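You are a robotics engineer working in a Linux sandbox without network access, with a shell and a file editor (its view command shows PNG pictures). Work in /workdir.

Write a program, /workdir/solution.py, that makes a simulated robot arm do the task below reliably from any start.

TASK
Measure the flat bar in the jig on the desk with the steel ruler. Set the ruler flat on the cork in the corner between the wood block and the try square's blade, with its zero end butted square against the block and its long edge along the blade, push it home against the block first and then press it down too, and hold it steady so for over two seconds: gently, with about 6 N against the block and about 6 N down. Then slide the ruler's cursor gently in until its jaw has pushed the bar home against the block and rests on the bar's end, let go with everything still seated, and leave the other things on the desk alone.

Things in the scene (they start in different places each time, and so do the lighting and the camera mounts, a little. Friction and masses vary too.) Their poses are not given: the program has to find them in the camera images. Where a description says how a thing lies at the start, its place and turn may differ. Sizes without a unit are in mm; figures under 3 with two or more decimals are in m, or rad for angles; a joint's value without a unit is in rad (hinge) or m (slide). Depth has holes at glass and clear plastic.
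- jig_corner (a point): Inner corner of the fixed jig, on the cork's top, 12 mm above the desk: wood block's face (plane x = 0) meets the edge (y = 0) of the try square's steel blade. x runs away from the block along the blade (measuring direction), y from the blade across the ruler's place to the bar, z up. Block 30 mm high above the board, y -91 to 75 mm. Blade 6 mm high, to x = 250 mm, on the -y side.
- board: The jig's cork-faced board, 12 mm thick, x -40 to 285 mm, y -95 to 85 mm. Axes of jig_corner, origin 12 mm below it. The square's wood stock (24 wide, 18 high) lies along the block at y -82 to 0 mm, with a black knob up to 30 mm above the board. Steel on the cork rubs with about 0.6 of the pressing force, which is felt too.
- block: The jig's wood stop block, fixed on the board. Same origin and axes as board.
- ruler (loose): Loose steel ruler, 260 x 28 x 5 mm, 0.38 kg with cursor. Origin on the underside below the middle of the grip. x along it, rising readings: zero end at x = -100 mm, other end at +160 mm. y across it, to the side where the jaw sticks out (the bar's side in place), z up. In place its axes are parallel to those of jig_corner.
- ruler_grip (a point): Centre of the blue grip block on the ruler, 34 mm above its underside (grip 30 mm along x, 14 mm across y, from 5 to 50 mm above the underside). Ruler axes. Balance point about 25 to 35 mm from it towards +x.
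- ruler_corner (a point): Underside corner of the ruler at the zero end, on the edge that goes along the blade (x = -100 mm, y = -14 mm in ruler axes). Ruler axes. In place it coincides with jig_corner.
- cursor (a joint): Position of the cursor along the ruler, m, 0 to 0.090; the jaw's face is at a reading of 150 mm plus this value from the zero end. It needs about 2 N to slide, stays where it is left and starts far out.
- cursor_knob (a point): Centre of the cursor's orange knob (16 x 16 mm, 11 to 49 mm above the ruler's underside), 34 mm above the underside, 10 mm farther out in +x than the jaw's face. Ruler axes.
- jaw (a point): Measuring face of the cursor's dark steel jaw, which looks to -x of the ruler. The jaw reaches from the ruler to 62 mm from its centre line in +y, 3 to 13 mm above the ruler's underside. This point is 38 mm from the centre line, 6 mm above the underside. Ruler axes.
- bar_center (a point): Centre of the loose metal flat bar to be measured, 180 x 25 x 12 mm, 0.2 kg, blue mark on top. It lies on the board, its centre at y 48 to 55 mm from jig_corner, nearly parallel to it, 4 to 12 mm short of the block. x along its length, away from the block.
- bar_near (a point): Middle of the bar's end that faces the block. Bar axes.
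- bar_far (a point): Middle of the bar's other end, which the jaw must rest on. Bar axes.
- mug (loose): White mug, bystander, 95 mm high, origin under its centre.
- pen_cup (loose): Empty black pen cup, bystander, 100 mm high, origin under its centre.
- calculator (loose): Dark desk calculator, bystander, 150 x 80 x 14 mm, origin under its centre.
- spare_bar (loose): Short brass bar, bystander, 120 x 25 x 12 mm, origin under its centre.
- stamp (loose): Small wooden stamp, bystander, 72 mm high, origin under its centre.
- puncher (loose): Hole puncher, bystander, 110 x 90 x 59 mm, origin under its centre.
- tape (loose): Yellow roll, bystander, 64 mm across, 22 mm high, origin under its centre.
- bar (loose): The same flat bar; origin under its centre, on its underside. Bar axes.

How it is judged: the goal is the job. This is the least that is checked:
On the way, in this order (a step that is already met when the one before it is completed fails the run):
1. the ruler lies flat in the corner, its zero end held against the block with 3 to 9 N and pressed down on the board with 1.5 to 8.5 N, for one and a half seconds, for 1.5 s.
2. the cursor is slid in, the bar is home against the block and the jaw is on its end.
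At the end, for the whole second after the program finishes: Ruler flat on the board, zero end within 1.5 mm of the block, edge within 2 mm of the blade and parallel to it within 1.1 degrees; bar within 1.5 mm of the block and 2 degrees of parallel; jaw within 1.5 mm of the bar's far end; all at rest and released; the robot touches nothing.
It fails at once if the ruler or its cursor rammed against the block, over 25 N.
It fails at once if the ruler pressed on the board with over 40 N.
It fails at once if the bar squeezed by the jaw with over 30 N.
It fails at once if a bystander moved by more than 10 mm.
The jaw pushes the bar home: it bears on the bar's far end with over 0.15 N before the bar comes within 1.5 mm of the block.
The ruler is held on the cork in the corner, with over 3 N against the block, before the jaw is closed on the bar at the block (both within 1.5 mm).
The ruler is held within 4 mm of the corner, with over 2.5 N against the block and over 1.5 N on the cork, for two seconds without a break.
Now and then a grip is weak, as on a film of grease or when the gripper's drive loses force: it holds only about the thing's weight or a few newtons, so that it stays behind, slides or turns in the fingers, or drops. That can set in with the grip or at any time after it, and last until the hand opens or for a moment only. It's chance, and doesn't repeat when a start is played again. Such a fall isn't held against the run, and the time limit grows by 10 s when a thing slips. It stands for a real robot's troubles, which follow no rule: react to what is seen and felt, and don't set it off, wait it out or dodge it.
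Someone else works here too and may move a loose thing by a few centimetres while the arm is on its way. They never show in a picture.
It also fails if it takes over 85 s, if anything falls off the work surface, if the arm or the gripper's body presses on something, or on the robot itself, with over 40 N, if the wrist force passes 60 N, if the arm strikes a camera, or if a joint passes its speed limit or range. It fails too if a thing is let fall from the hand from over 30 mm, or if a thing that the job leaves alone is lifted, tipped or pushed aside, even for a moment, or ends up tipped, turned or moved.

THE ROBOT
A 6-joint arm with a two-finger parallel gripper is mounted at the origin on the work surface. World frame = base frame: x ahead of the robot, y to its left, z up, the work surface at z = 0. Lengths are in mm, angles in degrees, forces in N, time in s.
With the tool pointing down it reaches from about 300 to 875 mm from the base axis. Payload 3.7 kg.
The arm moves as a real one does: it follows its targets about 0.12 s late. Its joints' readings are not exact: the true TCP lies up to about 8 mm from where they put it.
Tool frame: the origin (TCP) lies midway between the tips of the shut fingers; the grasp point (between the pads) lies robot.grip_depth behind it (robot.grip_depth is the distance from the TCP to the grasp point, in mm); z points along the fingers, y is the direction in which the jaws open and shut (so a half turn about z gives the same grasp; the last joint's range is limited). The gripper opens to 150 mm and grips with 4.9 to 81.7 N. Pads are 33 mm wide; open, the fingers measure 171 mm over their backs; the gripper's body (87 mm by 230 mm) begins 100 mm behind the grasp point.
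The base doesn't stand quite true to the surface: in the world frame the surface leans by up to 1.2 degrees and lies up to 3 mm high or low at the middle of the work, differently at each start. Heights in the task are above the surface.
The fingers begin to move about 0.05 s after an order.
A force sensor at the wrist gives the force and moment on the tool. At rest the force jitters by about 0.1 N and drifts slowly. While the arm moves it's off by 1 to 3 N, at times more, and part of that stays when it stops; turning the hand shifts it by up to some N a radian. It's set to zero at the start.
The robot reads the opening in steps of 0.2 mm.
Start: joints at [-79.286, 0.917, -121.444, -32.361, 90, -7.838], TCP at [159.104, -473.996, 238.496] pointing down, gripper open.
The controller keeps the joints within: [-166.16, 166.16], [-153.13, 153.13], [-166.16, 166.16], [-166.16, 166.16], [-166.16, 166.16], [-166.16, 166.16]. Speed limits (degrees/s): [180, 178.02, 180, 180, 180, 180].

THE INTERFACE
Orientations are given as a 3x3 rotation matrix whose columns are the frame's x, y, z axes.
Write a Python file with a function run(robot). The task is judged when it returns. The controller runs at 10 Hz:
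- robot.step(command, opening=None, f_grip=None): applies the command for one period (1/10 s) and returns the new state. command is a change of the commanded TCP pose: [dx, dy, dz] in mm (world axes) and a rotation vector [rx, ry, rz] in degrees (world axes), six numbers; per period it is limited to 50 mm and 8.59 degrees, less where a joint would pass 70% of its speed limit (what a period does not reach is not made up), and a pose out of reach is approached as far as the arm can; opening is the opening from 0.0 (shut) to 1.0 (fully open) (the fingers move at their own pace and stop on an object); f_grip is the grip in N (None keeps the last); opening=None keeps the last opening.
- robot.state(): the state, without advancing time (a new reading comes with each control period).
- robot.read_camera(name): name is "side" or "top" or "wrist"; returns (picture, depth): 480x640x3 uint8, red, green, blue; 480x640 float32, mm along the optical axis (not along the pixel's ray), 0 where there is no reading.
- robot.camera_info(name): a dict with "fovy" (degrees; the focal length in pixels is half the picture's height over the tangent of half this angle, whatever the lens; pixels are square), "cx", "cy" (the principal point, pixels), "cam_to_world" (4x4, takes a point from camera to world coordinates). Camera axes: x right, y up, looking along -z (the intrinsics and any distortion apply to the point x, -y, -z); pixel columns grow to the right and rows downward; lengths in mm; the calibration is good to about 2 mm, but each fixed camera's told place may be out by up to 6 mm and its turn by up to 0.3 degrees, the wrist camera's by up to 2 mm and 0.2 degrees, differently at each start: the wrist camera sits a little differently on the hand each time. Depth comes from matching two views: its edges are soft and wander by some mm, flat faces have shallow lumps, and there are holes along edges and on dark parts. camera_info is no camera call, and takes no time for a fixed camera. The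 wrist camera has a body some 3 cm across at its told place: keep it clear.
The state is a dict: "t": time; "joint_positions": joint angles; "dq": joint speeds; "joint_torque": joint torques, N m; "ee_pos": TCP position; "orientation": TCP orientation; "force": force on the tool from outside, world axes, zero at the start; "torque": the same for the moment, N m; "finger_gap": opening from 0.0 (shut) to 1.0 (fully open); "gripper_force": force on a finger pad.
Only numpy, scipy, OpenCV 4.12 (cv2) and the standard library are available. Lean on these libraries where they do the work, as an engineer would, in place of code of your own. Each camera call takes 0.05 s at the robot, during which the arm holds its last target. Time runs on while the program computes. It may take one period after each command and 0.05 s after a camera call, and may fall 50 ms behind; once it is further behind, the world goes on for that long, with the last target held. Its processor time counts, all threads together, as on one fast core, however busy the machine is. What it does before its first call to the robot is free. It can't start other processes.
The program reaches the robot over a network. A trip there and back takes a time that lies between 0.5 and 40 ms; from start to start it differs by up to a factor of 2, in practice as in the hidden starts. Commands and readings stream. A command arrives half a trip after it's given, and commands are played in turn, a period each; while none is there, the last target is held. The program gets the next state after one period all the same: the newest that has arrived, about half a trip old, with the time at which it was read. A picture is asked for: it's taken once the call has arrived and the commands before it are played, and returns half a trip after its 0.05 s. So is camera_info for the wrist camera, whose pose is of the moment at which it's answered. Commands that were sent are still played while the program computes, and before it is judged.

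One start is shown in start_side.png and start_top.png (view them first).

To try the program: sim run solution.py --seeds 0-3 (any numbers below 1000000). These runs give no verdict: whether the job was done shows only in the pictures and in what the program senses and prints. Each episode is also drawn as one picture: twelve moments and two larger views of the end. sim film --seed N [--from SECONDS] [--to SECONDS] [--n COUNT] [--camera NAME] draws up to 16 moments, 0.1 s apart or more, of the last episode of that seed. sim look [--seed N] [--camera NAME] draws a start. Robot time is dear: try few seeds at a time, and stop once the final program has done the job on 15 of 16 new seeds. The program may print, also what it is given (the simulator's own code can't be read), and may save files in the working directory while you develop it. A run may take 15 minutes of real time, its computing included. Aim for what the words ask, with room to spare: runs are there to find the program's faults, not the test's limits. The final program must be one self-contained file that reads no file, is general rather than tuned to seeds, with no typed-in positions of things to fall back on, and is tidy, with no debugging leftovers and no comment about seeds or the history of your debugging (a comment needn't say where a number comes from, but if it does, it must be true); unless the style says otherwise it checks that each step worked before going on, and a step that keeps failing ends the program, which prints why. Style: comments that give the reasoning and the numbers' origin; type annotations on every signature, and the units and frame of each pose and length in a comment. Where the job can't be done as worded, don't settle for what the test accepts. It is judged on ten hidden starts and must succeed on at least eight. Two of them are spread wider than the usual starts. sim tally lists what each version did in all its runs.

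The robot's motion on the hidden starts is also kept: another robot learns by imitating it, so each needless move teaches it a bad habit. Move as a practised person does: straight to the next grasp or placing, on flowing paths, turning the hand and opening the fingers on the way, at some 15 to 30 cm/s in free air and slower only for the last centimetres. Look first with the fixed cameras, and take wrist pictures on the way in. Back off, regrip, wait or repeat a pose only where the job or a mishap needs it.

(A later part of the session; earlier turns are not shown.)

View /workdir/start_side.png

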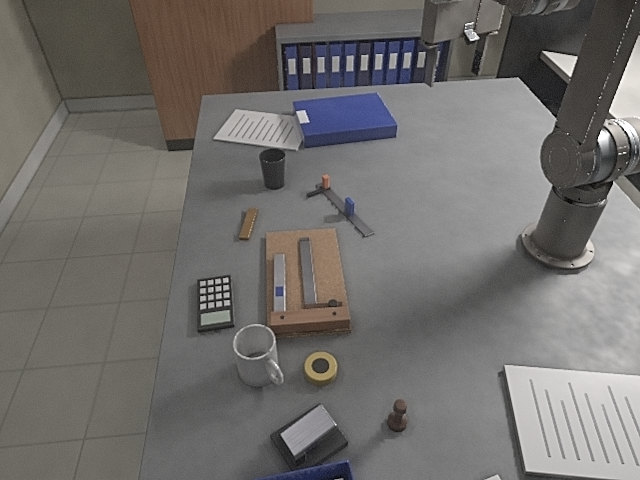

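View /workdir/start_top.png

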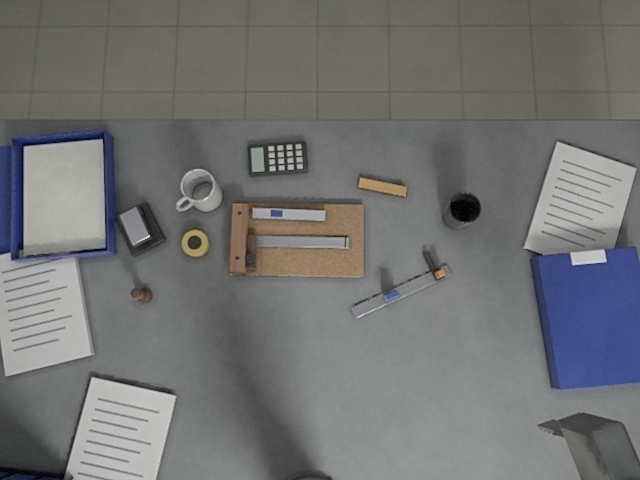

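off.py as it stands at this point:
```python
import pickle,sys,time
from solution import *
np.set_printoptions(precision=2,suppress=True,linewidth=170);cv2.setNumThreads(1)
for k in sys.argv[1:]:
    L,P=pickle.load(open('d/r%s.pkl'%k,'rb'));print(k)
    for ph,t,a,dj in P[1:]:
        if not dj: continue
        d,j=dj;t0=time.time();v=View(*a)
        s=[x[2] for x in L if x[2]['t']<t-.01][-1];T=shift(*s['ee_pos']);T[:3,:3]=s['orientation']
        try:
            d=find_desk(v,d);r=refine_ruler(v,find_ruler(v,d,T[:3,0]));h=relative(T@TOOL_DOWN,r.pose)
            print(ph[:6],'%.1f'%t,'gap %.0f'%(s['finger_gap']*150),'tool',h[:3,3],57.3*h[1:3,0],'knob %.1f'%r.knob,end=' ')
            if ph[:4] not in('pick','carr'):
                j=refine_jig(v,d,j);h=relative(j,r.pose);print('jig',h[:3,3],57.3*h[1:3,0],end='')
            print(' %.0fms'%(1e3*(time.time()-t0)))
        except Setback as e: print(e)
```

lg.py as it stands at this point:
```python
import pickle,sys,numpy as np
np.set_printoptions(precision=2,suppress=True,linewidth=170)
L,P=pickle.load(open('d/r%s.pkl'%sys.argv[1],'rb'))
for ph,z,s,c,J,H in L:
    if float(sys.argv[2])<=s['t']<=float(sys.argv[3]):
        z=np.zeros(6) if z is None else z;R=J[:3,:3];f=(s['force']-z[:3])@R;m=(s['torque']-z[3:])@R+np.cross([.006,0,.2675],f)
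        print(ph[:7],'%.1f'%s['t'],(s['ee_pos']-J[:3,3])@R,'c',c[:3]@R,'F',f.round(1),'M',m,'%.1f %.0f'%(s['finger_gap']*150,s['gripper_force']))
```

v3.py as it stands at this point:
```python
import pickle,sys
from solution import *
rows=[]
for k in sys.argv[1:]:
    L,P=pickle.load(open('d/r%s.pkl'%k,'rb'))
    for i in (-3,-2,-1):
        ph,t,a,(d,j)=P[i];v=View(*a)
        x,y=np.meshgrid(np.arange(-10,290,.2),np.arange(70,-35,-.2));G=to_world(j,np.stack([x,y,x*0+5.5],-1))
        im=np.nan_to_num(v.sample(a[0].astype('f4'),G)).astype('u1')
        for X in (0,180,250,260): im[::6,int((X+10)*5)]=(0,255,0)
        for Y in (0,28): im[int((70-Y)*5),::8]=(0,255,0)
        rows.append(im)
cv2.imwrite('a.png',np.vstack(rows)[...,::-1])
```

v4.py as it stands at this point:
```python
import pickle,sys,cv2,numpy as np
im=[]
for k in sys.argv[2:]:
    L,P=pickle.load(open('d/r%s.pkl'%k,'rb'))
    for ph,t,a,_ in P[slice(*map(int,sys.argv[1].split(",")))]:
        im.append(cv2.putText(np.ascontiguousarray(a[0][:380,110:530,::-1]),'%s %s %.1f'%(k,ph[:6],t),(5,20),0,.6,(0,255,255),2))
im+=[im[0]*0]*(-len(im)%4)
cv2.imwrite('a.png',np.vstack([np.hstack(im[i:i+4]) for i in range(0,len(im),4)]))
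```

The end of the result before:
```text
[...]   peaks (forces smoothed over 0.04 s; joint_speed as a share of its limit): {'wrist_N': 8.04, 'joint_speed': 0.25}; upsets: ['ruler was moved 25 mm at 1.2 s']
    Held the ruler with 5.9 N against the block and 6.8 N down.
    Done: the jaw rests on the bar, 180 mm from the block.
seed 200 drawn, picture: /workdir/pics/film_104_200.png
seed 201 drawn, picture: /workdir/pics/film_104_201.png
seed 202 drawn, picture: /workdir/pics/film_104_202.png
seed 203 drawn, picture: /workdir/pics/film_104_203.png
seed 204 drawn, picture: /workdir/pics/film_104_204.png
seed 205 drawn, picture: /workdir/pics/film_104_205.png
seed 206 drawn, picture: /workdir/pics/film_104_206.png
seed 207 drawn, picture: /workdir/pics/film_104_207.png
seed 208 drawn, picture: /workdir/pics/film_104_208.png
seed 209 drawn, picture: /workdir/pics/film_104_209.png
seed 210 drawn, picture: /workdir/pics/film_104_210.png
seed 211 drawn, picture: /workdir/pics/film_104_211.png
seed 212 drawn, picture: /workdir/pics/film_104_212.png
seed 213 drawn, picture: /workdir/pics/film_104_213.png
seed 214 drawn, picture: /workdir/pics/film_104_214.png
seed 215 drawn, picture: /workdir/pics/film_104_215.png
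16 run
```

```bash
cd /workdir; cp solution.py v1.py; (sed 's/^TRIES = 5/TRIES = 1/' solution.py; echo AUDIT=1; cat hooks.py) > dev.py; sim run dev.py --seeds 207 | tee o.txt; k=$(awk '/key/{print $2}' o.txt); python3 off.py $k; python3 lg.py $k 8 16 | awk 'NR%2'; python3 v3.py $k; cp a.png b.png; python3 v4.py 1,9 $k
```

View /workdir/b.png

View /workdir/a.png

```text
seed 207: ran (18.91 s)
  peaks (forces smoothed over 0.04 s; joint_speed as a share of its limit): {'wrist_N': 7.35, 'joint_speed': 0.21}; upsets: ['ruler was moved 16 mm at 0.9 s']
  printed:
    key 420765
     look t2.2 [ 5.73 25.83  5.97] yaw -2.9 knob 130.8 z -0.1 pitch -0.13
     inhand t3.9 [-0.26 -1.11  0.27] yaw,pitch [-0.37  0.2 ]
     inhand t5.8 [-0.22 -1.29  0.27] yaw,pitch [-0.38  0.23]
    Held the ruler with 6.1 N against the block and 6.5 N down.
    seating the ruler: the ruler lies -0.0 mm from the block, 2.3 mm from the blade and -0.1 mm over the cork
    Stopped: seating the ruler failed 1 times.
      push_home 18 max [5.23 1.66 7.73] min [-0.33 -2.88 -0.24]
      press_and_hold 39 max [7.28 1.   7.1 ] last [ 5.31 -2.09  5.87] [ 6.29 -0.88  7.1 ] corner [ 1.11 -0.04 -0.33] pitch 0.02
       free [-0.29 -0.03  3.82]
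seed 207 drawn, picture: /workdir/pics/film_105_207.png
1 run
420765
pick_r 2.3 gap 60 tool [ -0.11  25.34 -85.05] [-2.92  0.07] knob 130.8  16ms
carry_ 4.0 gap 14 tool [ -6.26   1.31 -22.25] [ 0.43 -0.2 ] knob 130.5  13ms
lower_ 5.8 gap 14 tool [ -6.3    1.52 -22.26] [ 0.44 -0.23] knob 130.6 jig [126.2    3.25  21.81] [ 0.58 -0.03] 14ms
seat_r 14.7 gap 44 tool [ -4.46   3.22 -21.55] [-0.3   0.18] knob 131.8 jig [101.71  15.28  -0.11] [-0.6 -0.1] 12ms
the ruler is not seen standing upright
 17.6 gap 150 tool [  0.09  -5.05 -65.43] [-0.56 -0.06] knob 130.5 jig [101.49  15.13  -0.17] [-0.55 -0.01] 13ms
touch_d 8.0 [111.52  15.35  22.78] c [-0.  -0.  -0.2] F [0.  0.2 0.1] M [-0.05  0.    0.  ] 13.7 70
touch_d 8.2 [111.51  15.35  22.38] c [-0.  -0.  -0.2] F [-0.1  0.4 -0.2] M [-0.11 -0.03 -0.01] 13.7 70
touch_d 8.4 [111.52  15.4   22.03] c [-0.  -0.  -0.2] F [-0.4 -0.1  0.6] M [-0.02 -0.12 -0.01] 13.7 70
push_ho 8.6 [111.56  15.68  21.99] c [0.  0.  0.4] F [-0.3 -2.9  7.7] M [-0.07 -0.1  -0.03] 13.7 70
push_ho 8.8 [111.55  15.66  21.99] c [-0.35 -0.25  0.12] F [ 1.5 -1.2  7.7] M [-0.15 -0.02 -0.03] 13.7 70
push_ho 9.0 [110.78  15.    22.02] c [-0.35 -0.25  0.04] F [0.6 0.8 3. ] M [-0.04 -0.06  0.01] 13.7 70
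push_ho 9.2 [109.86  13.95  22.01] c [-0.35 -0.25  0.02] F [0.3 0.3 1.9] M [ 0.04 -0.08  0.02] 13.7 70
push_ho 9.4 [109.12  13.3   22.01] c [-0.35 -0.25  0.01] F [0.6 0.5 1.8] M [-0.02 -0.03  0.02] 13.7 70
push_ho 9.6 [108.4   12.73  22.01] c [-0.35 -0.25  0.  ] F [-0.1  0.3  1.2] M [-0.02 -0.17  0.02] 13.7 70
push_ho 9.8 [107.65  12.38  22.11] c [-0.35 -0.25 -0.02] F [-0.3  0.8  0. ] M [-0.07 -0.13  0.08] 13.7 70
push_ho 10.0 [107.42  12.31  22.37] c [-0.17 -0.01 -0.03] F [ 2.4  1.4 -0.2] M [ 0.02 -0.03  0.1 ] 13.7 70
push_ho 10.2 [107.36  12.31  22.47] c [-0.09  0.   -0.03] F [4.6 1.6 0.3] M [-0.07  0.05  0.11] 13.7 70
press_a 10.4 [107.33  12.32  22.51] c [-0.  -0.  -0.4] F [5.4 1.  0.5] M [-0.01  0.08  0.11] 13.7 70
press_a 10.6 [107.31  12.32  22.64] c [ 0.04 -0.06 -0.13] F [5.1 0.4 0. ] M [0.03 0.1  0.11] 13.7 70
press_a 10.8 [107.32  12.33  22.35] c [ 0.04 -0.05 -0.11] F [5.6 0.3 1.3] M [0.02 0.09 0.11] 13.7 70
press_a 11.0 [107.35  12.33  22.23] c [ 0.06 -0.05 -0.1 ] F [6.5 0.2 2. ] M [-0.01  0.18  0.09] 13.7 70
press_a 11.2 [107.36  12.35  22.14] c [ 0.08 -0.04 -0.08] F [7.2 0.2 3. ] M [-0.05  0.25  0.06] 13.7 70
press_a 11.4 [107.39  12.36  22.07] c [ 0.08 -0.03 -0.06] F [6.6 0.2 3.6] M [-0.08  0.29  0.04] 13.7 70
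press_a 11.6 [107.39  12.38  22.04] c [ 0.03 -0.02 -0.03] F [ 5.8 -0.4  5.4] M [-0.14  0.16  0.01] 13.7 70
press_a 11.8 [107.39  12.38  22.04] c [-0.   -0.01 -0.01] F [ 5.3 -0.9  6.2] M [-0.11  0.06  0.01] 13.7 70
press_a 12.0 [107.39  12.39  22.03] c [-0.01 -0.   -0.01] F [ 5.5 -1.1  6.6] M [-0.07  0.1  -0.01] 13.7 70
press_a 12.2 [107.39  12.38  22.03] c [-0.    0.    0.01] F [ 5.4 -1.1  6.7] M [-0.09  0.07  0.  ] 13.7 70
press_a 12.4 [107.38  12.39  22.03] c [-0.02 -0.   -0.  ] F [ 5.9 -1.3  6.9] M [-0.06  0.17 -0.02] 13.7 70
press_a 12.6 [107.38  12.39  22.03] c [-0.01  0.    0.  ] F [ 6.  -1.2  6.9] M [-0.09  0.16  0.  ] 13.7 70
press_a 12.8 [107.38  12.4   22.03] c [-0.01  0.    0.  ] F [ 5.9 -1.7  6.8] M [-0.04  0.12 -0.  ] 13.7 70
press_a 13.0 [107.38  12.39  22.02] c [-0.02  0.    0.  ] F [ 5.7 -1.6  6.7] M [-0.1   0.09  0.01] 13.7 70
press_a 13.2 [107.38  12.4   22.03] c [-0.01  0.    0.01] F [ 5.8 -1.7  7.1] M [-0.09  0.1  -0.  ] 13.7 70
press_a 13.4 [107.38  12.39  22.02] c [0.01 0.   0.01] F [ 5.8 -1.7  6.9] M [-0.11  0.08  0.01] 13.7 70
press_a 13.6 [107.38  12.41  22.02] c [-0.01  0.    0.01] F [ 5.8 -2.   6.9] M [-0.12  0.08 -0.01] 13.7 70
press_a 13.8 [107.38  12.42  22.02] c [0. 0. 0.] F [ 6.  -1.4  6.3] M [-0.12  0.08  0.01] 13.7 70
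press_a 14.0 [107.38  12.42  22.02] c [-0. -0. -0.] F [ 5.6 -1.8  6.7] M [-0.05  0.01  0.01] 13.7 70
press_a 14.2 [107.38  12.42  22.02] c [-0.01 -0.   -0.  ] F [ 6.1 -1.8  6.5] M [-0.07  0.13 -0.01] 13.7 70
seat_ru 14.4 [105.9   12.54  21.97] c [0. 0. 0.] F [0.1 0.1 3.5] M [-0.06 -0.11  0.  ] 27.4 0
seat_ru 14.6 [105.88  12.09  21.31] c [0. 0. 0.] F [-0.3 -0.   3.8] M [ 0.  -0.2 -0. ] 43.7 0
 14.9 [105.66  10.45  20.57] c [-7.28  0.35  4.1 ] F [ 0.9 -0.8 -0.5] M [ 0.18  0.19 -0.01] 57.6 0
 15.1 [90.52 11.27 29.23] c [-17.     0.82   9.57] F [ 2.5 -0.4  0.1] M [ 0.11  0.62 -0.01] 92.4 0
 15.3 [56.27 13.38 48.75] c [-22.67   1.09  12.76] F [-0.6 -1.  -0.1] M [ 0.26 -0.2  -0.  ] 127.8 0
 15.5 [11.56 16.16 74.52] c [-21.59   1.04  12.15] F [ 2.1 -1.9  0.3] M [ 0.51  0.56 -0.01] 149.4 0
 15.7 [-29.56  18.41  98.17] c [-12.14   0.59   6.84] F [ 0.4 -0.2  1.6] M [ 0.06  0.15 -0.01] 150.0 0
 15.9 [-53.43  19.33 111.62] c [-2.45  0.12  1.38] F [-0.6  0.5  0.7] M [-0.13 -0.11 -0.01] 150.0 0
```

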